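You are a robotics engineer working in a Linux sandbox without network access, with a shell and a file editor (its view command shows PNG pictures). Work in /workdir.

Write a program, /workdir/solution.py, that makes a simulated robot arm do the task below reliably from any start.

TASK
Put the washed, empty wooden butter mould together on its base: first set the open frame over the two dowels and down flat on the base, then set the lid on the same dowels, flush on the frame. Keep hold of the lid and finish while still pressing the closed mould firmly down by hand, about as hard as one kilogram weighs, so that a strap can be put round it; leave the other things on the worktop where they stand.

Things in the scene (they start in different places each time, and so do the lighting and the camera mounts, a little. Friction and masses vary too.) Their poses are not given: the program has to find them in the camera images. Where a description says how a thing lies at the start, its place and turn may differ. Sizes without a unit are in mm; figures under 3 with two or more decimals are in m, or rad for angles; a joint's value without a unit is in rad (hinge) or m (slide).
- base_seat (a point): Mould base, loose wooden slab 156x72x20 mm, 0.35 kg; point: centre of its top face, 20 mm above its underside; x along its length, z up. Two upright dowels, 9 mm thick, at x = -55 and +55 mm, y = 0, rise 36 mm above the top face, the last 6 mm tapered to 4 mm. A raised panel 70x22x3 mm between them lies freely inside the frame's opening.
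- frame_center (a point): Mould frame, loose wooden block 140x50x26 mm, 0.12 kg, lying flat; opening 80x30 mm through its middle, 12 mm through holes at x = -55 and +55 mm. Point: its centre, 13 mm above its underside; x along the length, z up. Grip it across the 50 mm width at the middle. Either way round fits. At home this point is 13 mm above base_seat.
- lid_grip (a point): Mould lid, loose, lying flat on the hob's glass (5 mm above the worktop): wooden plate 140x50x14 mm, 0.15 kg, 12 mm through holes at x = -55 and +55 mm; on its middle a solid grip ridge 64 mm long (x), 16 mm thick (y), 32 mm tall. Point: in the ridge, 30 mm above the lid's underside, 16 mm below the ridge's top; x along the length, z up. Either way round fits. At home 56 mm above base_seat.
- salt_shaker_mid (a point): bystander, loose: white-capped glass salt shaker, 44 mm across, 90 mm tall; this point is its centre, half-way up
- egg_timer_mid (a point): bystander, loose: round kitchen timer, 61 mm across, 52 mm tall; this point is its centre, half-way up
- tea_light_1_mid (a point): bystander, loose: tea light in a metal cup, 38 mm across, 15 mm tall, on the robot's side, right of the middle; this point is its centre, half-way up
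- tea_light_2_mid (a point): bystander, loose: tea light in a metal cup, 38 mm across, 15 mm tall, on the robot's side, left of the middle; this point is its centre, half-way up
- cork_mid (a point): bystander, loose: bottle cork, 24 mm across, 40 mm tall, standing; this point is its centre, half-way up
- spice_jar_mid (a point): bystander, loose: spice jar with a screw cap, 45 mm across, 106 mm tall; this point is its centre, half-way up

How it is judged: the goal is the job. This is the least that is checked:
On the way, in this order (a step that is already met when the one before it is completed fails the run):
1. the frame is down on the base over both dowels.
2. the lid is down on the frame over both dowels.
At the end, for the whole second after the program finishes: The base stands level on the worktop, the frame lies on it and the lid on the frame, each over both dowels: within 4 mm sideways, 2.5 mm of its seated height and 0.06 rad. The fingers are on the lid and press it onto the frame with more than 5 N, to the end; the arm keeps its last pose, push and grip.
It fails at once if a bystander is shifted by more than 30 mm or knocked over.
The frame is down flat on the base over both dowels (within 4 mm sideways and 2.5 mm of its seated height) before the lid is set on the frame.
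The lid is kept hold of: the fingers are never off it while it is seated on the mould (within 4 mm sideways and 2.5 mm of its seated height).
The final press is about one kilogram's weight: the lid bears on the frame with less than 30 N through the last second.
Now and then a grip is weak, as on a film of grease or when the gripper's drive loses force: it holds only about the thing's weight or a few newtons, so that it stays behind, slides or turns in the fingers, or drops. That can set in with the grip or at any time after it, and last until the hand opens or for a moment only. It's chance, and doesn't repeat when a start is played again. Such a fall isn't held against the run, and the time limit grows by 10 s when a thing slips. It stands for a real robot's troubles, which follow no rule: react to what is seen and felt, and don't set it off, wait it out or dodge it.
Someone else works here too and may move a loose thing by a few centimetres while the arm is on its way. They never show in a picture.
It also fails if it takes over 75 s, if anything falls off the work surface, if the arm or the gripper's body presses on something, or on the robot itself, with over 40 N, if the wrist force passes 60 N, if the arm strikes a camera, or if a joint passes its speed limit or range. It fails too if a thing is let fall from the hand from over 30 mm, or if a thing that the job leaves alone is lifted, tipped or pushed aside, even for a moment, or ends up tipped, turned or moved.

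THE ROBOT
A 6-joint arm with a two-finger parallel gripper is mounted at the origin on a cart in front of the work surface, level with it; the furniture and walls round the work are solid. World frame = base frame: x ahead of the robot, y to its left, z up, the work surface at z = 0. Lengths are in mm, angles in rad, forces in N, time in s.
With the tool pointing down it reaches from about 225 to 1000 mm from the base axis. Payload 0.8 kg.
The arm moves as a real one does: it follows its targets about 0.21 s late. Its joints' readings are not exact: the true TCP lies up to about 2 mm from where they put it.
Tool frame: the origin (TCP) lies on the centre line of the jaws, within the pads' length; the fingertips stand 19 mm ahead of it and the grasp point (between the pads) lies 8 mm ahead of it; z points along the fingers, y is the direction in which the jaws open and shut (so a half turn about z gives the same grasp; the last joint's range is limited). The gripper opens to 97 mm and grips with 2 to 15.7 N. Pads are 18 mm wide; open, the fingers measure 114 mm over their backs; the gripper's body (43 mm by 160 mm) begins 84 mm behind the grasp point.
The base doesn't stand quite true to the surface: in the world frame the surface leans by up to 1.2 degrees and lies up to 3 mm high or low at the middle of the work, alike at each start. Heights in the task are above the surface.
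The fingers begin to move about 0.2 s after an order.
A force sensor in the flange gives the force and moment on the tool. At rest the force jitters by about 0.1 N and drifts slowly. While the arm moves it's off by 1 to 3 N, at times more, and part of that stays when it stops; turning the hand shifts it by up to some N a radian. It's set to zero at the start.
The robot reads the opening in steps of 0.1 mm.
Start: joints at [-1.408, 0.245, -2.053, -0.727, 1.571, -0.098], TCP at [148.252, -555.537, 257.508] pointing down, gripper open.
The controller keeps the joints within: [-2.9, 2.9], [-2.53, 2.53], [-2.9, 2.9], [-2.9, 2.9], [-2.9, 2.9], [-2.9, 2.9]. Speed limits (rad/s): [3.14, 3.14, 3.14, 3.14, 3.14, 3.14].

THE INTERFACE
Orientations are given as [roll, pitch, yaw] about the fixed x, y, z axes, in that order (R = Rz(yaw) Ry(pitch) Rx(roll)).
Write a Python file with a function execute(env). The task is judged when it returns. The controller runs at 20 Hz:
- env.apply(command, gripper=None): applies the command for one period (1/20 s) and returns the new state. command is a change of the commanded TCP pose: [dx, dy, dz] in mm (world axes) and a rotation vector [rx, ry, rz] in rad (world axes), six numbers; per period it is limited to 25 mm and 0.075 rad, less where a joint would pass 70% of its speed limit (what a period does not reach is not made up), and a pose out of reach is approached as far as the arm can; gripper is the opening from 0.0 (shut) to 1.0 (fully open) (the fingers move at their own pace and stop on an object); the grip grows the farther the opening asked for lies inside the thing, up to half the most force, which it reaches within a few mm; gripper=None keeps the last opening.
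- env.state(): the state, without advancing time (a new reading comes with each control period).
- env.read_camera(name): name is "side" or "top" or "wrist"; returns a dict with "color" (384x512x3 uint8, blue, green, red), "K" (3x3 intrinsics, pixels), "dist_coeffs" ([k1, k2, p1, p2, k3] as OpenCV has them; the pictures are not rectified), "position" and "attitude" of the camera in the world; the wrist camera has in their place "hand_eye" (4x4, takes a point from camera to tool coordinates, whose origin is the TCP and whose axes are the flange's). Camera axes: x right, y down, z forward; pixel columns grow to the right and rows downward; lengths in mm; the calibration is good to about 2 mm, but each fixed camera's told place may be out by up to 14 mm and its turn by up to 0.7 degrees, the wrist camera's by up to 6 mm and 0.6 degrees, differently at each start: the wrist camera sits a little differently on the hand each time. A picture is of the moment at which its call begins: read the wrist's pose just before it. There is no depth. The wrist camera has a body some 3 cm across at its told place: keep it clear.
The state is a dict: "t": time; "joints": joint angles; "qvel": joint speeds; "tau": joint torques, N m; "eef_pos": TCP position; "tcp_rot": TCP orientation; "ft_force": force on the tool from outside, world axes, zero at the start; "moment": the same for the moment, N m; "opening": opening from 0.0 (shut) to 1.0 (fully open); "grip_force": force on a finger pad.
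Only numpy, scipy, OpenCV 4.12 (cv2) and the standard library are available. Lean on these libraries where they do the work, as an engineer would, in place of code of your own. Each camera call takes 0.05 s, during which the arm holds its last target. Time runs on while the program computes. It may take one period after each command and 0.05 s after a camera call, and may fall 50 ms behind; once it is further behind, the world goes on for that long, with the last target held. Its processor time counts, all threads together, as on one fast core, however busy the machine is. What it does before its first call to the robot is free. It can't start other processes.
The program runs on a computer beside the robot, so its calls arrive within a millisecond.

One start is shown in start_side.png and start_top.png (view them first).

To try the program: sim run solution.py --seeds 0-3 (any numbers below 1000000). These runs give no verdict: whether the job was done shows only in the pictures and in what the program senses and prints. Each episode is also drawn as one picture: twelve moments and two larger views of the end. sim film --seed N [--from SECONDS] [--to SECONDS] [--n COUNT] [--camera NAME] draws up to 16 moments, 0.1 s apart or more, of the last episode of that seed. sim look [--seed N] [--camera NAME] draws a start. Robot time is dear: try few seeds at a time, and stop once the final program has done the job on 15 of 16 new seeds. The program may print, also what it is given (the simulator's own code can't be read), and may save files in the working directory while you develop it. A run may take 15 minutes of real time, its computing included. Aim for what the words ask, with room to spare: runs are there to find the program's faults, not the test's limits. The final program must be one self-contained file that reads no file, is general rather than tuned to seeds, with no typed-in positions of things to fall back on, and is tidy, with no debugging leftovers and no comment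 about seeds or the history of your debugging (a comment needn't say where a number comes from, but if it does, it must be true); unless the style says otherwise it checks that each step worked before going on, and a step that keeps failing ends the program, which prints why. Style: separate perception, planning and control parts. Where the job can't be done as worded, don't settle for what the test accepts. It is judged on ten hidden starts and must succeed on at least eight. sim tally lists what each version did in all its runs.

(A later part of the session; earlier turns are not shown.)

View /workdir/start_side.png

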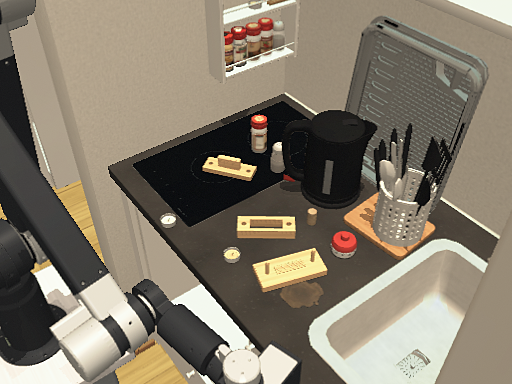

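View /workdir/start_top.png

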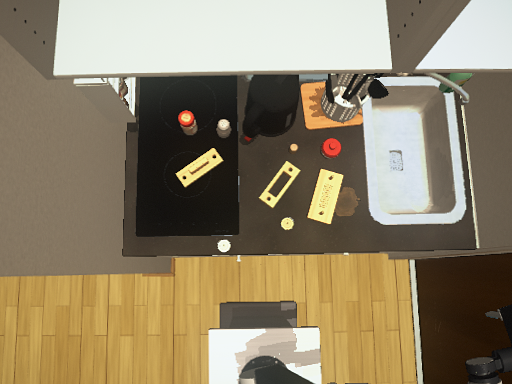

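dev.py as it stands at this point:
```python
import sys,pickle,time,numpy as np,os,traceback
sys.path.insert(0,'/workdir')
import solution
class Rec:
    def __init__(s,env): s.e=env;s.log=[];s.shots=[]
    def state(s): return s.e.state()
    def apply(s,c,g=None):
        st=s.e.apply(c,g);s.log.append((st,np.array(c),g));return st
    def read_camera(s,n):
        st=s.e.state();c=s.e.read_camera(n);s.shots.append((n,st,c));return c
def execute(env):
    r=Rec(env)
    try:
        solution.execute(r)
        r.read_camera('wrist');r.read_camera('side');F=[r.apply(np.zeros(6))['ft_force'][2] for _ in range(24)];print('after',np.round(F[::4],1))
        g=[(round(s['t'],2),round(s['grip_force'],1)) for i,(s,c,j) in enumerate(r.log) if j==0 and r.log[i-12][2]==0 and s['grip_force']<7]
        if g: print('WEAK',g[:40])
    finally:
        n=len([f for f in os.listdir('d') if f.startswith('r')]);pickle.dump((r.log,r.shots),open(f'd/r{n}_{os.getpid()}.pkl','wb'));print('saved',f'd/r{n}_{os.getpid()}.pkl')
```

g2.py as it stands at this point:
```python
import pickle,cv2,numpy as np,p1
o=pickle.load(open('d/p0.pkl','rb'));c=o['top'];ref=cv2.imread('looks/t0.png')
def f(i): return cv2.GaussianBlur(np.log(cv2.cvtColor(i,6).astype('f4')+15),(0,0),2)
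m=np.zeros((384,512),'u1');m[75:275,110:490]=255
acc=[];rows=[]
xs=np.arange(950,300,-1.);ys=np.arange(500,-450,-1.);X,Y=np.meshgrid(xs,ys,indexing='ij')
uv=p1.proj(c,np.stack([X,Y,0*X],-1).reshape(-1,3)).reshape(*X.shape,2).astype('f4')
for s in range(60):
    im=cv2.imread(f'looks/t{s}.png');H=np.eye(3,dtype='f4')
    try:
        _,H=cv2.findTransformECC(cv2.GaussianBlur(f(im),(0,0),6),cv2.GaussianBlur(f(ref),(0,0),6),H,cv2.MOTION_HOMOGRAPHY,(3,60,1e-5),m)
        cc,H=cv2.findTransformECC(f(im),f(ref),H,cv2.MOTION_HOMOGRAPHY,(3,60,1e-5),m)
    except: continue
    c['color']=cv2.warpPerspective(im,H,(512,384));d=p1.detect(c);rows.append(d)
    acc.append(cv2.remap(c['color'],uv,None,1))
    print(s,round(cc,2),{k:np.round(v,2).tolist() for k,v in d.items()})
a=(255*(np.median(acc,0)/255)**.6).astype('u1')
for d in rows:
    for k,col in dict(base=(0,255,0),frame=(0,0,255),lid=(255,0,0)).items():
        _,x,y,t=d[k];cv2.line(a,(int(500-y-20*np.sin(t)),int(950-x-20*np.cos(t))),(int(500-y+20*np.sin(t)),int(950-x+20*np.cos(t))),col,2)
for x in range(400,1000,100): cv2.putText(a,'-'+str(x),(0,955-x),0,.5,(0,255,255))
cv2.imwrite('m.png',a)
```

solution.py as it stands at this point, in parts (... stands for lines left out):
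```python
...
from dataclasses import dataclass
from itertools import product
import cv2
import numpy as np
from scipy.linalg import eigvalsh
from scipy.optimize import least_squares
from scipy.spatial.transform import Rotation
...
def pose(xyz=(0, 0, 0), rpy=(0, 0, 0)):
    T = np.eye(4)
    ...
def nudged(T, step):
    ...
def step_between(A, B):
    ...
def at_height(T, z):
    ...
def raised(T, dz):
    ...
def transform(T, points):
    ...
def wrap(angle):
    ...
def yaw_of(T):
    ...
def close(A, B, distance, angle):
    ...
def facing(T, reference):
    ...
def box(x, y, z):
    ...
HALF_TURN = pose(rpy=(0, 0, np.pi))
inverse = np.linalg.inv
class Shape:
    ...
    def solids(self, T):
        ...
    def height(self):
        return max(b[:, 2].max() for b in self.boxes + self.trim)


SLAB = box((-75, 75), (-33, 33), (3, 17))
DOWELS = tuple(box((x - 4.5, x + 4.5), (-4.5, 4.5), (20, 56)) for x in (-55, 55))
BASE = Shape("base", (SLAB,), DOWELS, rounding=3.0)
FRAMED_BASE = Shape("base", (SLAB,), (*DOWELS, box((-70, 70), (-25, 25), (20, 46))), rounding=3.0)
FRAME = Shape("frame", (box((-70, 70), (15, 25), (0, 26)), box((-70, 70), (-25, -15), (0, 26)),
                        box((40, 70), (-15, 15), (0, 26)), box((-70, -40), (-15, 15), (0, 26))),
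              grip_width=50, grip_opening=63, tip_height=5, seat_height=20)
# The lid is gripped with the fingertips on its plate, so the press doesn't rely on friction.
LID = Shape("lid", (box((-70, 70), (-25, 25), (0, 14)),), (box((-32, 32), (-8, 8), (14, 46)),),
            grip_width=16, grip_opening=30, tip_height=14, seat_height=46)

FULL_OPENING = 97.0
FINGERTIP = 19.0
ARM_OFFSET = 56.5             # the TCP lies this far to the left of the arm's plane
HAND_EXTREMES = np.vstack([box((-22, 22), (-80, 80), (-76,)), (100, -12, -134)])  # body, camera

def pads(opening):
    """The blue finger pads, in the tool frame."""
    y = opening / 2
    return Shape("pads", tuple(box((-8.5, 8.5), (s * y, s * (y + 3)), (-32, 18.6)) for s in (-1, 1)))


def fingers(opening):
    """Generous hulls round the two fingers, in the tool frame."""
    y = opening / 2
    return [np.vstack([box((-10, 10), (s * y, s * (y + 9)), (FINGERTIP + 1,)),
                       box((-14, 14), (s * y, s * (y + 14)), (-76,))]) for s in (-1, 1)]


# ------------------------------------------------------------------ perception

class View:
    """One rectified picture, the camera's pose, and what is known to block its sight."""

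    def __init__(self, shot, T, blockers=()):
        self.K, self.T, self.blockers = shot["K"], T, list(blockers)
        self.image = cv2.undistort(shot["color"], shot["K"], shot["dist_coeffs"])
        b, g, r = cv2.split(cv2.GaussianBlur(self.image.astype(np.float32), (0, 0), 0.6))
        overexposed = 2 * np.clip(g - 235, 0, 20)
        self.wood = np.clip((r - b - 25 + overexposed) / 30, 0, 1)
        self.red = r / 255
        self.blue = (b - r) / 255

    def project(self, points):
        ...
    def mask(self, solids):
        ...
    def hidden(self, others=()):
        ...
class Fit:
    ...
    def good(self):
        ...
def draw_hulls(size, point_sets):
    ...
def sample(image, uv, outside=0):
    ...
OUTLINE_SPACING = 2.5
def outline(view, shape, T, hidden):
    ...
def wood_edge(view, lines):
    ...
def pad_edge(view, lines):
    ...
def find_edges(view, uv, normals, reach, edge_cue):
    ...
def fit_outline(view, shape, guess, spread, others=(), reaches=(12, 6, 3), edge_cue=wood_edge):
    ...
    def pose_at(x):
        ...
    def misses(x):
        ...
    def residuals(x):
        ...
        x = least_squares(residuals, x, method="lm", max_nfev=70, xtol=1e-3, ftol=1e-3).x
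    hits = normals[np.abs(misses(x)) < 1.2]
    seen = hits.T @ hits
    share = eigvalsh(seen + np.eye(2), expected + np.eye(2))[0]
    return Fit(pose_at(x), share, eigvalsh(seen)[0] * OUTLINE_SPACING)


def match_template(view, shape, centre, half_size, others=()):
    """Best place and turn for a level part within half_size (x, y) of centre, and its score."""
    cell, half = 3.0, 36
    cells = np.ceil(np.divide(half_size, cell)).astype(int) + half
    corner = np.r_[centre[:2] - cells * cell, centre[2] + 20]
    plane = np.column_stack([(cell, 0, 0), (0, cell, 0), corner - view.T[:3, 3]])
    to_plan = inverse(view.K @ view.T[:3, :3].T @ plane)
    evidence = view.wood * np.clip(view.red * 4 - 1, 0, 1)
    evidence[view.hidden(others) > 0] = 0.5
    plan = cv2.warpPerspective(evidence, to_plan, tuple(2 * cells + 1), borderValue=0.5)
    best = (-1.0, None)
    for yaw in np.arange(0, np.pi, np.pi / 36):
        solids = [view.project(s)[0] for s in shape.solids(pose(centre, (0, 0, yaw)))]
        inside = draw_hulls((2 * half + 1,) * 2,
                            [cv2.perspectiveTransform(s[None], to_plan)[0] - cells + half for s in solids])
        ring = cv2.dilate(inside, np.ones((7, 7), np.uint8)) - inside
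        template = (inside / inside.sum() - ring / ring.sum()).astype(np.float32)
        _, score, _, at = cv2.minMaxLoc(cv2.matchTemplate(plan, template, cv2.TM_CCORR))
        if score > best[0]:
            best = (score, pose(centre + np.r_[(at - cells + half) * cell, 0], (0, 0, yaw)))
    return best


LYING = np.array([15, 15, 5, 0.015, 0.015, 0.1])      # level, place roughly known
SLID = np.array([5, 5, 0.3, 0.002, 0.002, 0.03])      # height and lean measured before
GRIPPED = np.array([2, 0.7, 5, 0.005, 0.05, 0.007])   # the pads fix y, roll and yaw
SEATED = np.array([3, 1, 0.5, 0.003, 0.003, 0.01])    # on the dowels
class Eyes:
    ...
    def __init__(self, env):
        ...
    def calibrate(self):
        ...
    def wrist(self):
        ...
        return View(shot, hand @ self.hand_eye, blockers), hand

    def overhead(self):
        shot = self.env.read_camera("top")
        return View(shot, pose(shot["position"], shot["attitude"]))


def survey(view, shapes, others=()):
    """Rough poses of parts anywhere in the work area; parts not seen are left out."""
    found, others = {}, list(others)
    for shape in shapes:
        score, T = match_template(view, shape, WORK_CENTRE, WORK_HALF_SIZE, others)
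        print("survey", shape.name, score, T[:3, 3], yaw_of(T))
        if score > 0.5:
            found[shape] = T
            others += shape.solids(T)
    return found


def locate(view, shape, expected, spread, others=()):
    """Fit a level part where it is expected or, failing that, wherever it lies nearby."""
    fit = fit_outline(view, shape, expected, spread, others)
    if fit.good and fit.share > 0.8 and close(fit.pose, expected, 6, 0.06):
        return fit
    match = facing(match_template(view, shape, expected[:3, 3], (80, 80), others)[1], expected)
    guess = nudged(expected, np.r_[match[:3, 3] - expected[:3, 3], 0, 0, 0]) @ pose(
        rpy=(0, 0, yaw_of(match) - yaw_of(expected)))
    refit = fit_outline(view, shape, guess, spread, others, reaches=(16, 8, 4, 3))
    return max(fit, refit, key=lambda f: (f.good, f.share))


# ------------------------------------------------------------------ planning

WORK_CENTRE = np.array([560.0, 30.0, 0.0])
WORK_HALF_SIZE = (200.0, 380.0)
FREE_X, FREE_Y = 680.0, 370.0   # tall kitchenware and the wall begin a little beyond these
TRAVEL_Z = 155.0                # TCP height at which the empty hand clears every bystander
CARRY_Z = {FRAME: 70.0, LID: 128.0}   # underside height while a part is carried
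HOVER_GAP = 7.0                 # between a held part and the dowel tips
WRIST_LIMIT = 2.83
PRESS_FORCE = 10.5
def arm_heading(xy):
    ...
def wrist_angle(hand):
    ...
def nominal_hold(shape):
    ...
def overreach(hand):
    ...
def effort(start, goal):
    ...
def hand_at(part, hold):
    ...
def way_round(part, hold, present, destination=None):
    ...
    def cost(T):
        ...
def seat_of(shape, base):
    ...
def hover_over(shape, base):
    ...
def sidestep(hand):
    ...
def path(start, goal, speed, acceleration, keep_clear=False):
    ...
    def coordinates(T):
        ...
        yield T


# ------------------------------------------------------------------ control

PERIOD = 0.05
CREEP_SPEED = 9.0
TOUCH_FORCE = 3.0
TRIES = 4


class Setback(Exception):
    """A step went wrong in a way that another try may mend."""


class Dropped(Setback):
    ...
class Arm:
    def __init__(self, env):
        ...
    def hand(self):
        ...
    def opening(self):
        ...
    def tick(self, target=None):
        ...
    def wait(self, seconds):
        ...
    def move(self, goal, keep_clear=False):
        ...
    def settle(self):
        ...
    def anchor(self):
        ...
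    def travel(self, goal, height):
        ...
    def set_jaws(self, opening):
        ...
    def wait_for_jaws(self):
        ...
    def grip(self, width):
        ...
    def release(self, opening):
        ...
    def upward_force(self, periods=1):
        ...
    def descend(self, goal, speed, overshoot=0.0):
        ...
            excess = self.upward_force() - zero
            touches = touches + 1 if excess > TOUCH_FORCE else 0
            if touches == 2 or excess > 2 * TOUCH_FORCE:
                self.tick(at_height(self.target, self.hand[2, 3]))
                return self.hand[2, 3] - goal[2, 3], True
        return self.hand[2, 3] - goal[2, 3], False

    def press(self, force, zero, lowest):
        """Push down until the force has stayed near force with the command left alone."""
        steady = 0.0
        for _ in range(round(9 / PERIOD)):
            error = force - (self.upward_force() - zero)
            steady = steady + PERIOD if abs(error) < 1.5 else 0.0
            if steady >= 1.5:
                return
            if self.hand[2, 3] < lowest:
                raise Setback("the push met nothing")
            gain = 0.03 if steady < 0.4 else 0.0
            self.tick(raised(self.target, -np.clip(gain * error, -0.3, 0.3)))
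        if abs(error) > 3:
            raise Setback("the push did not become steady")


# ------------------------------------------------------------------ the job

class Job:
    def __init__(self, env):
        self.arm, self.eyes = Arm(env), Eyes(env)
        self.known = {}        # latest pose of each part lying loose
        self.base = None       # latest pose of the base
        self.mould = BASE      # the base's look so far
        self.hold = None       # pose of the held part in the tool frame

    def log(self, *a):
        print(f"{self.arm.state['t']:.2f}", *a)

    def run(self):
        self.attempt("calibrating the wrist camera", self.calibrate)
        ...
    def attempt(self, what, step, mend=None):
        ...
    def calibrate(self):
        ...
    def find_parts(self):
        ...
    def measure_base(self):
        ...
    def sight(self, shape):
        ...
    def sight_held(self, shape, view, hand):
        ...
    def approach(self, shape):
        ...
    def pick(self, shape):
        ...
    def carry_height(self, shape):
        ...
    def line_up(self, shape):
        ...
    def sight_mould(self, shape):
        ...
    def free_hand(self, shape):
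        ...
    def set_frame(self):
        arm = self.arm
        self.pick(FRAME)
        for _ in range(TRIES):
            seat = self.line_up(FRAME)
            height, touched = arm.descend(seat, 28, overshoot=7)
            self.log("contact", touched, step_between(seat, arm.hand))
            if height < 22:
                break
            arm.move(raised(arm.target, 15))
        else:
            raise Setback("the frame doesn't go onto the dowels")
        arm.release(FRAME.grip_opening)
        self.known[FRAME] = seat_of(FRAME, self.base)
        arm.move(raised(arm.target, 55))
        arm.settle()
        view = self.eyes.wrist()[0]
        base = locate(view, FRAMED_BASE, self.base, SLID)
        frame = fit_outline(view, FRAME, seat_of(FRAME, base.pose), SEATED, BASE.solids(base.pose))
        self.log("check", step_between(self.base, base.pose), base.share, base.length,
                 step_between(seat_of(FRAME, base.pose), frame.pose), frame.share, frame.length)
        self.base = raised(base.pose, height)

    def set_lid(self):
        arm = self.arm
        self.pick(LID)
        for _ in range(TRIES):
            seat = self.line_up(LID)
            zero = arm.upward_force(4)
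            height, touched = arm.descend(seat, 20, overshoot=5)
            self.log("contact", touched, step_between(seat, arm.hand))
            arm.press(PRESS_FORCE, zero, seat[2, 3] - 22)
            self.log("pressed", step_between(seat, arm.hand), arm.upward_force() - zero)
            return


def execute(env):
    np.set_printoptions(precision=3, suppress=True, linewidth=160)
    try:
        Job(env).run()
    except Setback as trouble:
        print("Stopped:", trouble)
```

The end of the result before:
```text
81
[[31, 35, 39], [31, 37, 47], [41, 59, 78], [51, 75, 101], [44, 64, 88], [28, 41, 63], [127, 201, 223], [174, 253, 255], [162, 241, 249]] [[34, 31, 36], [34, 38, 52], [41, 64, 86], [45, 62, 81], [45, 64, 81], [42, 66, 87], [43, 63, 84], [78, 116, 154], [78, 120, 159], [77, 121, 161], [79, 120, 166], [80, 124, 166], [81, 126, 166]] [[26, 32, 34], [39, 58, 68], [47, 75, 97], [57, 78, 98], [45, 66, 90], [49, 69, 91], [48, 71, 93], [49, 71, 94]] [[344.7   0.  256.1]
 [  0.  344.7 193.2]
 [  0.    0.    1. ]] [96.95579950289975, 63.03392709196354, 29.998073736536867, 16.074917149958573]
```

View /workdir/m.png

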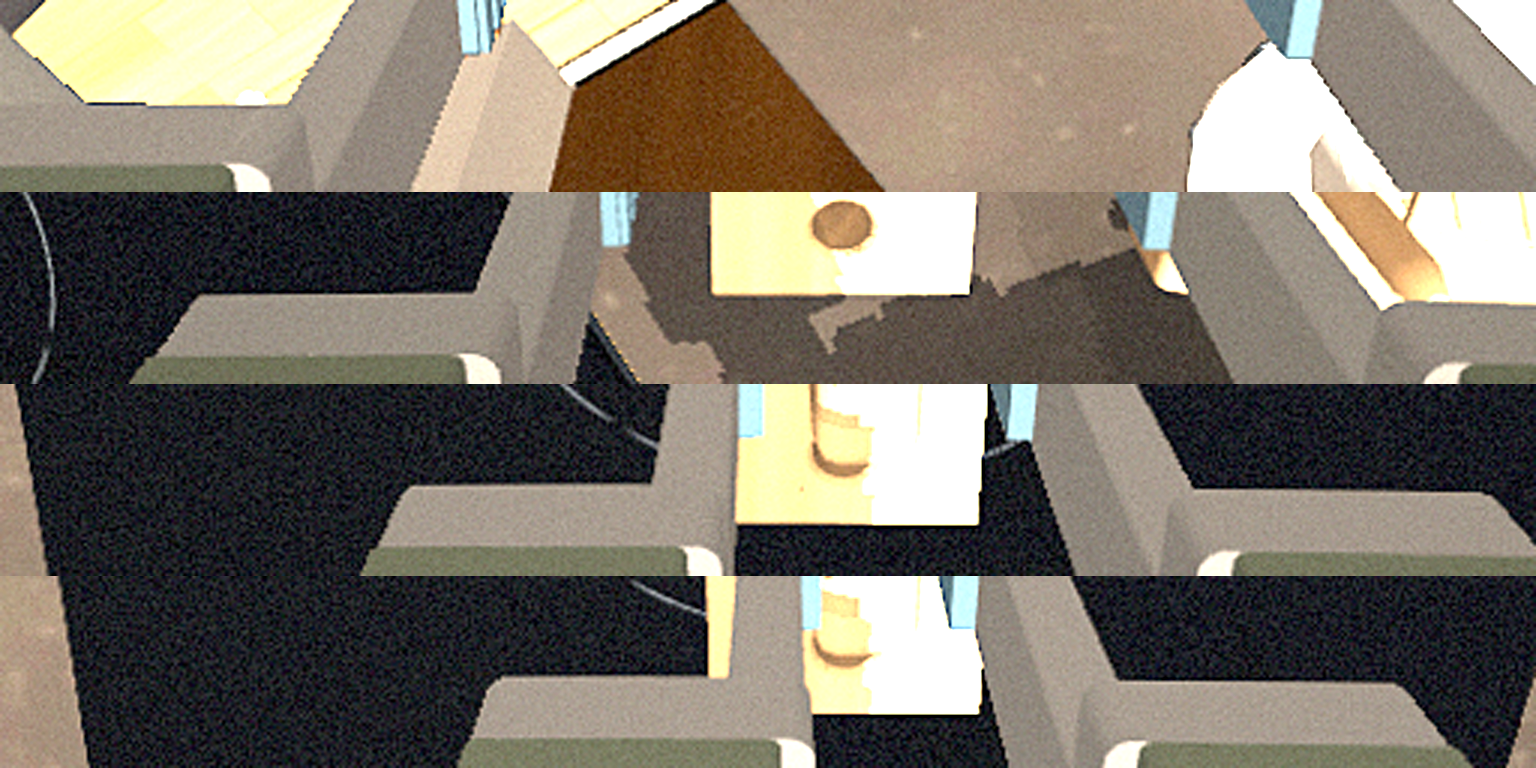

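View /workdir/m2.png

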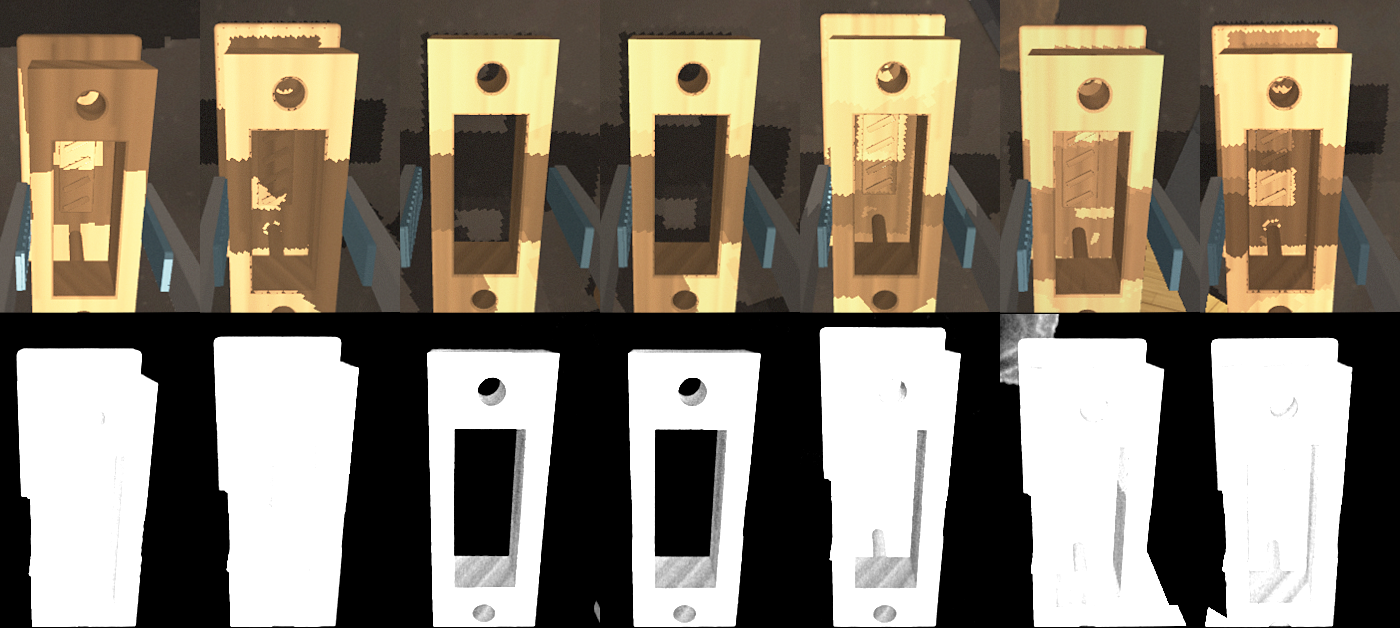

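```bash
cd /workdir; python3 - <<'E'
s=open('solution.py').read()
def rep(a,b):
    global s
    assert s.count(a)==1,a
    s=s.replace(a,b)
rep("np.clip((r - b - 25 + overexposed) / 30, 0, 1)\n","np.clip((r - b - 25 + overexposed) / np.clip(r / 6, 14, 30), 0, 1)\n        self.pale = np.clip((g - 40) / 120, 0, 1)\n")
rep("view.wood * np.clip(view.red * 4 - 1, 0, 1)","view.wood * view.pale")
rep("evidence[view.hidden(others) > 0] = 0.5","evidence[view.hidden(others) > 0] = 0.35")
rep("borderValue=0.5","borderValue=0.35")
a=s.index('def fingers(');b=s.index('# ------------------------------------------------------------------ perception')
s=s[:a]+'''def fingers(opening):
    """Generous hulls round the two fingers and their carriages, in the tool frame."""
    hulls, y = [], opening / 2
    for s in (-1, 1):
        hulls.append(np.vstack([box((-10, 10), (s * y, s * (y + 9)), (FINGERTIP + 1,)),
                                box((-14, 14), (s * y, s * (y + 14)), (-76,))]))
        hulls.append(box((-19, 19), (s * y, s * (y + 29)), (-80, -69)))
    return hulls


'''+s[b:]
a=s.index('def survey(');b=s.index('def locate(')
s=s[:a]+'''def survey(view, shapes, others=()):
    """Rough poses of parts anywhere in the work area, the surest first; unseen ones are left out."""
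    found, others = {}, list(others)
    for _ in shapes:
        matches = {shape: match_template(view, shape, WORK_CENTRE, WORK_HALF_SIZE, others)
                   for shape in shapes if shape not in found}
        shape = max(matches, key=lambda s: matches[s][0])
        score, T = matches[shape]
        print("survey", shape.name, round(score, 2), T[:3, 3], round(yaw_of(T), 2))
        if score < 0.5:
            break
        found[shape] = T
        others += shape.solids(T)
    return found


'''+s[b:]
open('solution.py','w').write(s)
E
cat > ev.py <<'E'
import pickle,numpy as np,solution as S,io,contextlib,cv2,re
np.set_printoptions(precision=2,suppress=True,linewidth=150)
rng=np.random.default_rng(0)
for f,j,shot,T,bl,n,guess,spread,others,P,sh in pickle.load(open('cap.pkl','rb')):
    v=S.View(shot,T,bl);shape=getattr(S,n);r=S.fit_outline(v,shape,guess,spread,others)
    bad=[]
    if spread[0]>4 and sh>.6:
      for k in range(4):
        a=rng.uniform(0,6.3);g=S.nudged(P,np.r_[45*np.cos(a),45*np.sin(a),0,0,0,rng.uniform(-.4,.4)]);q=S.locate(v,shape,g,spread,others)
        if not(q.good and S.close(q.pose,P,2,.03)): bad.append((q.good,round(q.share,2),S.step_between(P,q.pose)[[0,1,2,5]]))
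    if (sh>.52 and min(r.share,sh)<.87) or bad: print(f,j,n,round(sh,2),round(r.share,2),S.step_between(P,r.pose)[:3],bad)
c=pickle.load(open('d/p0.pkl','rb'))['top'];sc=[]
for s in range(60):
    c['color']=cv2.imread(f'looks/t{s}.png');o=io.StringIO()
    with contextlib.redirect_stdout(o): d=S.survey(S.View(c,S.pose(c['position'],c['attitude'])),(S.BASE,S.FRAME,S.LID))
    m=min(float(l.split()[2]) for l in o.getvalue().splitlines())
    if len(d)<3 or m<.76 or d[S.LID][1,3]<100 or d[S.BASE][0,3]>680: print(s,o.getvalue())
E
python3 ev.py
```

```text
d/r3_2168.pkl 7 FRAME 0.55 0.55 [0. 0. 0.] []
d/r3_2168.pkl 13 LID 0.84 0.84 [0.   0.02 0.01] []
d/r4_2169.pkl 7 FRAME 0.82 0.91 [-0.01  0.   -0.03] []
d/r4_2169.pkl 12 LID 0.86 0.7 [ 0.01 -0.01  0.09] []
d/r7_2172.pkl 4 FRAME 0.64 0.77 [-0.03 -0.01 -0.03] []
d/r7_2172.pkl 5 FRAME 0.57 0.88 [ 0.05 -0.01  0.06] []
d/r7_2172.pkl 6 FRAME 0.57 0.88 [ 0.05 -0.02  0.01] []
d/r7_2172.pkl 7 FRAME 0.82 0.82 [0.   0.   0.01] []
d/r7_2172.pkl 7 BASE 1.0 1.0 [-0.  0. -0.] [(np.False_, np.float64(0.31), array([-127.85,   89.41,    0.07,    0.62])), (np.False_, np.float64(0.31), array([-127.86,   89.39,    0.04,    0.62]))]
d/r7_2172.pkl 13 FRAMED_BASE 1.0 1.0 [ 0.  0. -0.] [(np.False_, np.float64(0.08), array([-19.89,  40.15,   0.  ,  -0.25])), (np.False_, np.float64(0.08), array([-25.01, -36.16,  -0.02,  -0.12])), (np.False_, np.float64(0.04), array([-38.97, -21.83,  -0.  ,   0.09]))]
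d/r7_2172.pkl 18 LID 0.77 0.77 [ 0.   -0.    0.01] []
d/r7_2172.pkl 18 FRAMED_BASE 1.0 1.0 [ 0.  0. -0.] [(np.False_, np.float64(0.36), array([-125.57,   89.93,    0.08,    0.62])), (np.False_, np.float64(0.36), array([-125.57,   89.94,    0.06,    0.62]))]
d/r5_2201.pkl 7 FRAME 0.8 0.8 [0.   0.   0.02] []
d/r5_2201.pkl 13 FRAMED_BASE 1.0 1.0 [ 0.  0. -0.] [(np.False_, np.float64(0.04), array([ -88.88, -108.32,   -0.04,    0.07])), (np.False_, np.float64(0.07), array([-39.71, -24.69,  -0.01,  -0.3 ])), (np.False_, np.float64(0.09), array([-102.92, -115.22,   -0.04,   -0.29]))]
d/r6_2209.pkl 3 FRAME 0.72 0.74 [-0.01 -0.01 -0.06] []
d/r6_2209.pkl 7 FRAME 0.82 0.82 [ 0.03  0.01 -0.01] []
4 survey lid 0.86 [596. 174.   0.] 2.36
survey frame 0.8 [509. -87.   0.] 1.05
survey base 0.71 [ 566. -204.    0.] 0.35

8 survey lid 0.88 [575. 204.   0.] 1.22
survey frame 0.78 [533. -24.   0.] 1.75
survey base 0.75 [ 527. -207.    0.] 0.17

9 survey base 0.83 [461. -69.   0.] 0.87
survey lid 0.83 [605. 231.   0.] 2.97
survey frame 0.75 [ 608. -222.    0.] 0.52

13 survey lid 0.88 [674. 234.   0.] 0.61
survey base 0.78 [626. -21.   0.] 2.88
survey frame 0.72 [ 485. -189.    0.] 2.18

14 survey lid 0.84 [635. 237.   0.] 0.35
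survey base 0.78 [536.  12.   0.] 0.0
survey frame 0.75 [ 602. -180.    0.] 0.26

15 survey lid 0.87 [671. 222.   0.] 1.13
survey frame 0.8 [578. -87.   0.] 0.26
survey base 0.68 [ 455. -240.    0.] 0.61

17 survey lid 0.83 [545. 183.   0.] 2.44
survey base 0.78 [ 476. -120.    0.] 1.83
survey frame 0.73 [ 620. -183.    0.] 1.57

18 survey base 0.86 [617. -45.   0.] 1.75
survey lid 0.81 [554. 285.   0.] 2.18
survey frame 0.73 [ 509. -156.    0.] 1.31

20 survey base 0.8 [542. -93.   0.] 2.97
survey lid 0.78 [584. 198.   0.] 0.79
survey frame 0.67 [ 473. -195.    0.] 2.53

22 survey lid 0.85 [575. 252.   0.] 2.97
survey base 0.81 [608. -36.   0.] 0.09
survey frame 0.75 [ 458. -186.    0.] 1.48

24 survey lid 0.88 [626. 294.   0.] 0.87
survey frame 0.8 [ 605. -132.    0.] 1.22
survey base 0.74 [509. -57.   0.] 0.87

25 survey lid 0.85 [563. 177.   0.] 0.26
survey base 0.8 [ 473. -141.    0.] 1.31
survey frame 0.68 [608. -57.   0.] 1.31

28 survey lid 0.87 [647. 303.   0.] 0.79
survey frame 0.8 [545. -75.   0.] 2.53
survey base 0.75 [ 560. -210.    0.] 0.09

29 survey lid 0.84 [626. 189.   0.] 2.97
survey base 0.82 [587. -63.   0.] 2.44
survey frame 0.7 [ 479. -201.    0.] 2.27

30 survey base 0.85 [ 452. -186.    0.] 1.57
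survey lid 0.82 [569. 201.   0.] 2.36
survey frame 0.73 [533. -75.   0.] 2.44

33 survey base 0.88 [ 446. -108.    0.] 0.96
survey lid 0.86 [554. 210.   0.] 1.66
survey frame 0.72 [ 536. -192.    0.] 1.22

34 survey lid 0.87 [524. 285.   0.] 1.57
survey frame 0.76 [671. -27.   0.] 1.22
survey base 0.67 [ 659. -201.    0.] 0.35

35 survey lid 0.85 [545. 294.   0.] 1.05
survey base 0.78 [536.  18.   0.] 0.0
survey frame 0.71 [ 545. -126.    0.] 1.66

36 survey lid 0.86 [578. 147.   0.] 2.44
survey frame 0.77 [557. -96.   0.] 2.88
survey base 0.72 [ 506. -192.    0.] 2.88

38 survey lid 0.85 [527. 201.   0.] 1.92
survey frame 0.79 [ 605. -147.    0.] 0.96
survey base 0.73 [ 455. -192.    0.] 1.57

41 survey base 0.83 [ 617. -180.    0.] 0.7
survey lid 0.8 [542. 339.   0.] 0.09
survey frame 0.73 [449. -72.   0.] 2.53

44 survey lid 0.89 [536. 174.   0.] 3.05
survey base 0.77 [ 488. -210.    0.] 0.0
survey frame 0.75 [614. -54.   0.] 1.13

45 survey base 0.84 [ 440. -135.    0.] 1.31
survey lid 0.79 [461. 294.   0.] 1.66
survey frame 0.62 [590. -84.   0.] 2.53

47 survey lid 0.84 [644. 186.   0.] 2.53
survey frame 0.78 [509. -66.   0.] 2.01
survey base 0.73 [ 554. -210.    0.] 0.35

48 survey lid 0.84 [545. 165.   0.] 0.0
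survey base 0.8 [ 536. -207.    0.] 0.17
survey frame 0.75 [512. -96.   0.] 2.88

50 survey base 0.87 [ 464. -108.    0.] 1.66
survey lid 0.83 [560. 177.   0.] 0.96
survey frame 0.74 [584. -36.   0.] 0.96

53 survey base 0.86 [494. -27.   0.] 2.79
survey lid 0.81 [614. 225.   0.] 2.53
survey frame 0.74 [ 593. -153.    0.] 1.22

55 survey lid 0.85 [653. 237.   0.] 3.05
survey base 0.84 [560. -18.   0.] 0.26
survey frame 0.75 [ 533. -192.    0.] 0.26
```

```bash
cd /workdir; python3 - <<'E'
s=open('solution.py').read()
def rep(a,b):
    global s
    assert s.count(a)==1,a
    s=s.replace(a,b)
def span(a,b,new):
    global s
    i=s.index(a);j=s.index(b,i);s=s[:i]+new+s[j:]
span('def match_template(','LYING =','''def match_template(view, shape, centre, half_size, others=(), count=1):
    """The best distinct (score, pose) of a level part within half_size (x, y) of centre.

    The picture is warped to a plan view; a good match has wood inside the part's
    silhouette and none in a ring round it, counting only what is in sight.
    """
    cell, half = 3.0, 36
    cells = np.ceil(np.divide(half_size, cell)).astype(int) + half
    corner = np.r_[centre[:2] - cells * cell, centre[2] + 20]
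    plane = np.column_stack([(cell, 0, 0), (0, cell, 0), corner - view.T[:3, 3]])
    to_plan = inverse(view.K @ view.T[:3, :3].T @ plane)
    in_sight = (view.hidden(others) == 0).astype(np.float32)
    wood, in_sight = (cv2.warpPerspective(image, to_plan, tuple(2 * cells + 1))
                      for image in (view.wood * view.pale * in_sight, in_sight))

    def mean_wood(region):
        weights = (region / region.sum()).astype(np.float32)
        total, area = (cv2.matchTemplate(plan, weights, cv2.TM_CCORR) for plan in (wood, in_sight))
        return (total + 0.015) / (area + 0.04)

    matches = []
    for yaw in np.arange(0, np.pi, np.pi / 36):
        solids = [view.project(s)[0] for s in shape.solids(pose(centre, (0, 0, yaw)))]
        inside = draw_hulls((2 * half + 1,) * 2,
                            [cv2.perspectiveTransform(s[None], to_plan)[0] - cells + half for s in solids])
        ring = cv2.dilate(inside, np.ones((7, 7), np.uint8)) - inside
        _, score, _, at = cv2.minMaxLoc(mean_wood(inside) - mean_wood(ring))
        matches.append((score, pose(centre + np.r_[(at - cells + half) * cell, 0], (0, 0, yaw))))
    best = []
    for score, T in sorted(matches, key=lambda m: -m[0]):
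        if len(best) < count and not any(close(facing(T, B), B, 15, 0.2) for _, B in best):
            best.append((score, T))
    return best


''')
rep("WORK_HALF_SIZE, others)\n","WORK_HALF_SIZE, others)[0]\n")
rep("if score < 0.5:","if score < 0.45:")
span('def locate(','# ------------------------------------------------------------------ planning','''def locate(view, shape, expected, spread, others=(), radius=60):
    """Fit a level part where it is expected or, failing that, wherever it lies nearby."""
    fits = [fit_outline(view, shape, expected, spread, others)]
    if fits[0].good and fits[0].share > 0.8 and close(fits[0].pose, expected, 6, 0.06):
        return fits[0]
    for _, match in match_template(view, shape, expected[:3, 3], (radius, radius), others, count=3):
        guess = expected @ pose(rpy=(0, 0, yaw_of(facing(match, expected)) - yaw_of(expected)))
        guess[:3, 3] = match[:3, 3]
        fits.append(fit_outline(view, shape, guess, spread, others, reaches=(16, 8, 4, 3)))
    return max(fits, key=lambda f: (f.good, f.share * np.sqrt(f.length)))


''')
span('    def press(','# ------------------------------------------------------------------ the job','''    def press(self, force, zero, lowest):
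        """Push down with about force, and return the force that stays with the command at rest.

        The joints stick and slip, so the command is ramped until the force gets there
        and then left alone, instead of being servoed all the time.
        """
        for _ in range(6):
            self.wait(0.3)
            push = self.upward_force(6) - zero
            if abs(push - force) < PRESS_TOLERANCE:
                self.wait(0.6)
                push = self.upward_force(6) - zero
                if abs(push - force) < PRESS_TOLERANCE:
                    return push
            direction = np.sign(force - push)
            for _ in range(round(4 / PERIOD)):
                push = self.upward_force() - zero
                if direction * (force - push) < 1 or self.hand[2, 3] < lowest:
                    break
                speed = CREEP_SPEED if push < force / 2 else 2.5
                self.tick(raised(self.target, -direction * speed * PERIOD))
        self.wait(0.5)
        return self.upward_force(6) - zero


''')
rep("TOUCH_FORCE = 3.0\n","TOUCH_FORCE = 3.0\nPRESS_TOLERANCE = 2.3\n")
rep("grip_opening=30","grip_opening=28")
span("        arm.release(FRAME.grip_opening)\n","def execute",'''        arm.release(FRAME.grip_opening)
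        self.known[FRAME] = seat_of(FRAME, self.base)
        self.confirm_frame(height if touched and abs(height) < 2.5 else None)

    def confirm_frame(self, contact_height):
        """Check by sight and by touch that the frame lies flat on the base, over the dowels.

        contact_height is how far above its seat it was felt to land; if None, it is felt for.
        """
        arm = self.arm
        arm.move(raised(hand_at(seat_of(FRAME, self.base), nominal_hold(FRAME)), 50))
        arm.settle()
        view = self.eyes.wrist()[0]
        base = locate(view, FRAMED_BASE, self.base, SLID)
        seat = seat_of(FRAME, base.pose)
        frame = fit_outline(view, FRAME, seat, SEATED, BASE.solids(base.pose))
        self.log("check", step_between(self.base, base.pose), base.share, base.length,
                 step_between(seat, frame.pose), frame.share, frame.length)
        if not (base.good and frame.share > 0.6 and close(frame.pose, seat, 4, 0.04)):
            raise Setback("the frame doesn't look seated")
        self.base = base.pose
        if contact_height is None:
            arm.release(31)
            on_top = hand_at(seat, pose((0, 0, FINGERTIP + FRAME.height), (np.pi, 0, 0)))
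            contact_height, touched = arm.descend(on_top, 30, overshoot=4)
            self.log("felt", contact_height, touched)
            if not touched or abs(contact_height) > 2.5:
                raise Setback("the frame doesn't feel seated")
        self.base = raised(self.base, contact_height)

    def set_lid(self):
        arm = self.arm
        self.pick(LID)
        for _ in range(TRIES):
            seat = self.line_up(LID)
            flush = hand_at(seat_of(LID, self.base), nominal_hold(LID))[2, 3]
            arm.wait(0.3)
            zero = arm.upward_force(4)
            height, touched = arm.descend(seat, 20, overshoot=5)
            self.log("contact", touched, step_between(seat, arm.hand))
            push = arm.press(PRESS_FORCE, zero, flush - 5)
            self.log("pressed", step_between(seat, arm.hand), arm.hand[2, 3] - flush, push)
            if abs(arm.hand[2, 3] - flush) < 2.5 and 6.5 < push < 18:
                print(f"The mould is closed and pressed with {push:.1f} N.")
                return
            arm.move(raised(arm.target, 15))
        raise Setback("the lid doesn't go down flush")


''')
open('solution.py','w').write(s)
E
sed -i 's/m<.76/m<.62/' ev.py; python3 ev.py; sim run dev.py --seeds 4,5,8,9,10,11 2>&1 | grep -v -e sight -e survey -e drawn
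```

```text
d/r3_2168.pkl 7 FRAME 0.55 0.55 [0. 0. 0.] []
d/r3_2168.pkl 7 BASE 1.0 1.0 [0. 0. 0.] [(np.False_, np.float64(0.18), array([-5.5 , 21.02, -0.06,  0.22])), (np.False_, np.float64(0.05), array([28.88, 62.95,  0.09, -0.52]))]
d/r3_2168.pkl 13 LID 0.84 0.84 [0.   0.02 0.01] []
d/r4_2169.pkl 7 FRAME 0.82 0.91 [-0.01  0.   -0.03] []
d/r4_2169.pkl 12 LID 0.86 0.7 [ 0.01 -0.01  0.09] []
d/r7_2172.pkl 4 FRAME 0.64 0.77 [-0.03 -0.01 -0.03] []
d/r7_2172.pkl 5 FRAME 0.57 0.88 [ 0.05 -0.01  0.06] []
d/r7_2172.pkl 6 FRAME 0.57 0.88 [ 0.05 -0.02  0.01] []
d/r7_2172.pkl 7 FRAME 0.82 0.82 [0.   0.   0.01] []
d/r7_2172.pkl 18 LID 0.77 0.77 [ 0.   -0.    0.01] []
d/r5_2201.pkl 7 FRAME 0.8 0.8 [0.   0.   0.02] []
d/r6_2209.pkl 3 FRAME 0.72 0.74 [-0.01 -0.01 -0.06] []
d/r6_2209.pkl 7 FRAME 0.82 0.82 [ 0.03  0.01 -0.01] []
45 survey base 0.81 [ 440. -135.    0.] 1.31
survey lid 0.75 [461. 294.   0.] 1.66
survey frame 0.6 [590. -84.   0.] 2.53

seed 4: ran (35.03 s, 0.72 s of it while the program computed)
  peaks (forces smoothed over 0.04 s; joint_speed as a share of its limit): {'wrist_N': 9.32, 'joint_speed': 0.29}
  printed:
    calib 0.9235959566026416 57.114368740008814 [  84.423  -12.524 -134.305] [-0.698 -0.289 -4.037 -0.004  0.003  0.004]
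    3.52 base [ 563.007 -228.723   -1.094] [ 0.012 -0.007  1.   ] 0.9999999999999999 117.75694814556842
    8.82 down -0.12492558593939052 False [-1.352  0.18  -0.125  0.001  0.003 -0.001]
    10.07 held [ 0.389 -0.117 -0.194 -0.004 -0.     0.   ] 0.9397458776391795 140.07730237502682
    12.38 held [ 0.497 -0.169 -0.632 -0.005  0.005 -0.001] 0.8221722726626489 17.82543200918029
    12.38 mould [-0.47   0.133  0.051  0.    -0.     0.002] 0.9999999999999999 64.90651505176125
    14.78 contact True [ 0.69  -0.397  0.876 -0.002 -0.003  0.   ]
    16.27 check [ 0.61  -0.228 -0.074  0.    -0.001 -0.002] 1.0 70.6451840292899 [ 0.165 -0.445  0.185 -0.     0.     0.001] 0.9999999999999999 24.909651926540654
    23.18 down -0.7251121430702057 True [ 0.559 -0.312 -0.725 -0.001 -0.003 -0.   ]
    24.48 held [ 0.321 -0.163 -0.197  0.001 -0.006 -0.002] 0.9719170960835022 79.3574766211039
    28.88 held [ 0.515 -0.012  0.165  0.001 -0.016 -0.001] 1.0000000000000002 29.28513604085682
    28.88 mould [-0.014 -0.099 -0.033  0.     0.     0.002] 0.9999999999999999 64.96614422979869
    31.02 contact True [ 0.462 -0.631  0.093 -0.001 -0.003 -0.001]
    32.42 pressed [ 0.528 -0.665  0.079 -0.001 -0.003 -0.001] -0.11766394517411527 9.755981315421279
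    The mould is closed and pressed with 9.8 N.
    after [8.1 7.8 7.9 8.  7.9 8. ]
    saved d/r9_2392.pkl
seed 5: ran (37.22 s, 0.62 s of it while the program computed)
  peaks (forces smoothed over 0.04 s; joint_speed as a share of its limit): {'wrist_N': 11.16, 'joint_speed': 0.48}
  printed:
    calib 0.9999999999999998 62.645975804784456 [  84.423  -12.522 -134.306] [-3.597 -1.978 -1.876 -0.002  0.002 -0.005]
    3.92 base [ 456.802 -134.897    0.457] [ 0.003 -0.     1.   ] 1.0 117.90073201823094
    9.72 down -0.22211170288939996 False [-1.352 -0.126 -0.222  0.001  0.002 -0.001]
    10.97 held [ 1.035 -0.05  -0.393 -0.005  0.002 -0.001] 0.8812252613032173 130.35002120468246
    14.32 held [ 0.901 -0.077 -0.657 -0.005  0.005 -0.001] 0.9105074202303629 21.3750178999832
    14.32 mould [-0.789 -0.526 -0.049  0.    -0.     0.001] 1.0 64.94253121703686
    16.62 contact True [ 0.36  -0.132  1.087 -0.001 -0.003 -0.   ]
    18.27 check [ 0.066  0.066  0.053  0.    -0.     0.001] 0.9999999999999999 70.4862803381924 [ 0.746  0.285  0.256  0.001 -0.    -0.003] 1.0 24.928448868486353
    25.22 down -0.25333328754521744 True [ 0.318  0.298 -0.253  0.001 -0.003  0.   ]
    26.52 held [ 0.003 -0.3   -0.155  0.005 -0.009 -0.001] 0.9999999999999998 79.71723170101785
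    31.07 held [ 0.063 -0.038  0.352  0.005 -0.018 -0.001] 1.0 29.68902190644092
    31.07 mould [-0.122 -0.058 -0.048  0.    -0.    -0.001] 0.9999999999999999 64.97950539708113
    33.22 contact True [ 0.681 -0.241 -0.022 -0.001 -0.004 -0.   ]
    34.62 pressed [ 0.835 -0.312 -0.033 -0.002 -0.005 -0.   ] -0.18852006053036519 11.958267233659502
    The mould is closed and pressed with 12.0 N.
    after [ 9.7  9.9  9.9 10.  10.   9.8]
    saved d/r8_2393.pkl
seed 8: ran (35.25 s, 0.6 s of it while the program computed)
  peaks (forces smoothed over 0.04 s; joint_speed as a share of its limit): {'wrist_N': 9.9, 'joint_speed': 0.33}; upsets: ['mould_frame was moved 16 mm at 4.9 s']
  printed:
    calib 0.9342056098384602 56.34332336283157 [  84.422  -12.519 -134.306] [ 2.027  1.921  2.257  0.001  0.001 -0.005]
    3.32 base [ 491.9   -225.811   -0.69 ] [0. 0. 1.] 0.9999999999999999 118.0006375692681
    9.36 down -0.10763256337322602 False [-1.371  0.294 -0.108  0.     0.003  0.   ]
    10.61 held [-0.236 -0.054 -0.036 -0.004 -0.001 -0.001] 0.8780036200188511 136.6384876307126
    13.66 held [ 1.198 -0.11  -0.476 -0.005  0.003 -0.003] 0.6418948073594841 12.722070425706509
    13.66 mould [-0.134  0.18  -0.013 -0.    -0.    -0.001] 0.9999999999999999 64.79211908991041
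    16.01 contact True [ 0.384 -0.271  0.85  -0.001 -0.002 -0.   ]
    17.56 check [ 0.216 -0.057  0.098  0.     0.     0.001] 0.9749958445024254 70.69464364568168 [-0.158 -0.445  0.273 -0.     0.001  0.002] 0.9230684462390248 27.42722056377414
    23.70 down -0.5787724933430738 True [ 0.246  0.116 -0.579  0.    -0.002 -0.   ]
    25.00 held [ 0.766 -0.154 -0.336  0.    -0.013 -0.001] 0.9999999999999999 61.215348592944316
    29.10 held [ 0.401 -0.156 -0.52   0.    -0.019 -0.   ] 0.8357608563195141 9.016913467265212
    29.10 mould [ 0.094 -0.091 -0.049  0.     0.    -0.001] 1.0 64.95125185175175
    31.25 contact True [ 0.716 -0.453  0.288 -0.002 -0.003  0.   ]
    32.65 pressed [ 0.834 -0.512  0.27  -0.002 -0.004  0.   ] -0.0779923670253595 11.564275640675199
    The mould is closed and pressed with 11.6 N.
    after [9.5 9.6 9.7 9.7 9.9 9.7]
    saved d/r10_2395.pkl
seed 9: ran (37.58 s, 0.73 s of it while the program computed)
  peaks (forces smoothed over 0.04 s; joint_speed as a share of its limit): {'wrist_N': 18.18, 'joint_speed': 0.3}; upsets: ['mould_frame was moved 22 mm at 5.3 s']
  printed:
    calib 0.591497130440206 39.486708669696554 [  84.428  -12.522 -134.306] [ 0.822 -2.653  2.685 -0.001 -0.002 -0.002]
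    0.0 s, calibrating the wrist camera: the finger pads can't be made out
    calib 0.630767298599841 40.45941286668081 [  84.428  -12.522 -134.306] [ 0.797 -2.66   2.674 -0.001 -0.002 -0.002]
    3.90 base [448.792 -81.855   0.378] [-0.012 -0.016  1.   ] 1.0000000000000002 118.10626252884458
    9.45 down -0.26521381388005594 False [-1.448  0.069 -0.265  0.001  0.002 -0.001]
    10.70 held [ 0.986 -0.077 -0.258 -0.004 -0.001 -0.   ] 0.9141486723053676 132.98238157525344
    13.30 held [ 0.947 -0.098 -0.48  -0.004  0.    -0.   ] 0.9090891464474555 20.172743470187413
    13.30 mould [ 0.499  0.768 -0.013 -0.     0.    -0.001] 1.0 64.99120501603183
    15.60 contact True [ 0.38  -0.092  1.296 -0.001 -0.003  0.   ]
    17.15 check [ 0.027 -0.096  0.211 -0.001  0.001  0.001] 0.9658580816245428 68.1755549691326 [ 0.113 -0.988  0.172 -0.     0.     0.003] 0.7690778432915474 22.418467106347585
    24.33 down -1.0739976344064033 True [ 0.529  0.284 -1.074  0.001 -0.003 -0.   ]
    25.63 held [-0.159 -0.248 -0.944  0.002 -0.01  -0.002] 0.9999999999999999 61.54600862385383
    30.08 held [-0.589 -0.256 -1.076  0.002 -0.018 -0.   ] 0.9999999999999997 11.595602672298895
    30.08 mould [ 0.156  0.069 -0.044 -0.     0.    -0.002] 1.0 64.98281530125969
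    32.13 contact True [ 0.699 -0.633  1.021 -0.001 -0.004 -0.001]
    34.98 pressed [ 0.296 -0.482  1.104  0.    -0.001 -0.001] 0.15799906608131664 8.664233898340788
    The mould is closed and pressed with 8.7 N.
    after [6.6 6.6 6.9 6.7 6.8 6.6]
    saved d/r11_2396.pkl
seed 10: ran (36.3 s, 0.75 s of it while the program computed)
  peaks (forces smoothed over 0.04 s; joint_speed as a share of its limit): {'wrist_N': 9.06, 'joint_speed': 0.42}
  printed:
    calib 0.9496808135016622 52.48541996183335 [  84.424  -12.526 -134.305] [ 4.231  2.897 -1.956 -0.008  0.001  0.001]
    3.88 base [ 593.273 -129.206    0.804] [ 0.003 -0.003  1.   ] 1.0 117.87653769059338
    9.89 down -0.026141669817004498 False [-1.693  0.492 -0.026  0.001  0.003 -0.   ]
    11.14 held [ 0.516 -0.078  0.097 -0.003 -0.002 -0.001] 0.9580624428003464 136.78131860110673
    14.09 held [ 0.644 -0.196 -0.771 -0.003  0.004 -0.002] 0.9121619933087056 17.156114502092414
    14.09 mould [ 0.043  0.008 -0.033  0.     0.     0.003] 1.0 63.38288711711257
    16.54 contact True [ 0.615 -0.292  0.23  -0.001 -0.003 -0.   ]
    18.09 check [-0.087 -0.011 -0.072 -0.     0.    -0.001] 0.9669748241277352 70.68103670164521 [ 0.789 -0.334  0.195  0.     0.     0.005] 1.0 24.9313925940751
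    24.50 down -0.8981187020702848 True [ 0.45   0.362 -0.898  0.001 -0.002  0.   ]
    25.80 held [-0.308 -0.413 -0.468  0.002 -0.006 -0.002] 0.9999999999999998 72.38005199176663
    30.15 held [-0.546 -0.35  -0.258  0.002 -0.005 -0.002] 1.0000000000000002 25.36942676359258
    30.15 mould [ 0.298 -0.    -0.02  -0.    -0.     0.   ] 0.9999999999999998 64.9580624982636
    32.30 contact True [ 0.84  -0.374  0.54  -0.001 -0.004 -0.   ]
    33.70 pressed [ 0.948 -0.408  0.542 -0.001 -0.005 -0.   ] 0.07390351373537385 9.570943590893012
    The mould is closed and pressed with 9.6 N.
    after [8.6 8.8 8.9 8.7 8.8 8.8]
    saved d/r13_2425.pkl
seed 11: ran (29.52 s, 1.32 s of it while the program computed)
  peaks (forces smoothed over 0.04 s; joint_speed as a share of its limit): {'wrist_N': 9.64, 'joint_speed': 0.23}
  printed:
    calib 0.9999999999999999 55.34653182171847 [  84.423  -12.518 -134.306] [ 5.262 -1.407 -0.947  0.003  0.002 -0.002]
    3.40 base [ 459.761 -175.057    0.754] [ 0.005 -0.007  1.   ] 0.9999999999999999 117.95544204618673
    8.57 down -0.2211136806307863 False [-1.913  0.437 -0.221  0.001  0.004 -0.   ]
    9.82 held [ 0.065 -0.065  0.294 -0.003 -0.003  0.   ] 0.9847573248675182 132.76966706973073
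    12.12 held [-0.008 -0.123 -0.009 -0.003 -0.003  0.002] 0.6398564182384786 19.20359832765357
    12.12 mould [-0.18   0.34  -0.019 -0.     0.    -0.001] 1.0 64.98734312031209
    14.57 contact True [ 0.448 -0.547 -0.028 -0.002 -0.003 -0.001]
    16.12 check [ 0.358 -0.325  0.069 -0.    -0.    -0.   ] 0.9999999999999999 70.60125867091968 [ 0.323 -0.311 -0.017 -0.     0.    -0.002] 0.5454756000507603 12.491209493591404
    16.1 s, setting the frame: the frame doesn't look seated
    20.46 down 0.2997372944080041 False [-0.24   0.08   0.3    0.     0.001 -0.   ]
    20.5 s, setting the frame: the frame isn't where it was seen
    25.3 s, setting the frame: the frame isn't where it was seen
    26.3 s, setting the frame: the frame isn't where it was seen
    Stopped: setting the frame failed 4 times, last because the frame isn't where it was seen
    after [0.2 0.3 0.2 0.4 0.2 0.2]
    saved d/r12_2428.pkl
6 run
/workdir/solution.py:367: RuntimeWarning: invalid value encountered in sqrt
  return max(fits, key=lambda f: (f.good, f.share * np.sqrt(f.length)))
```

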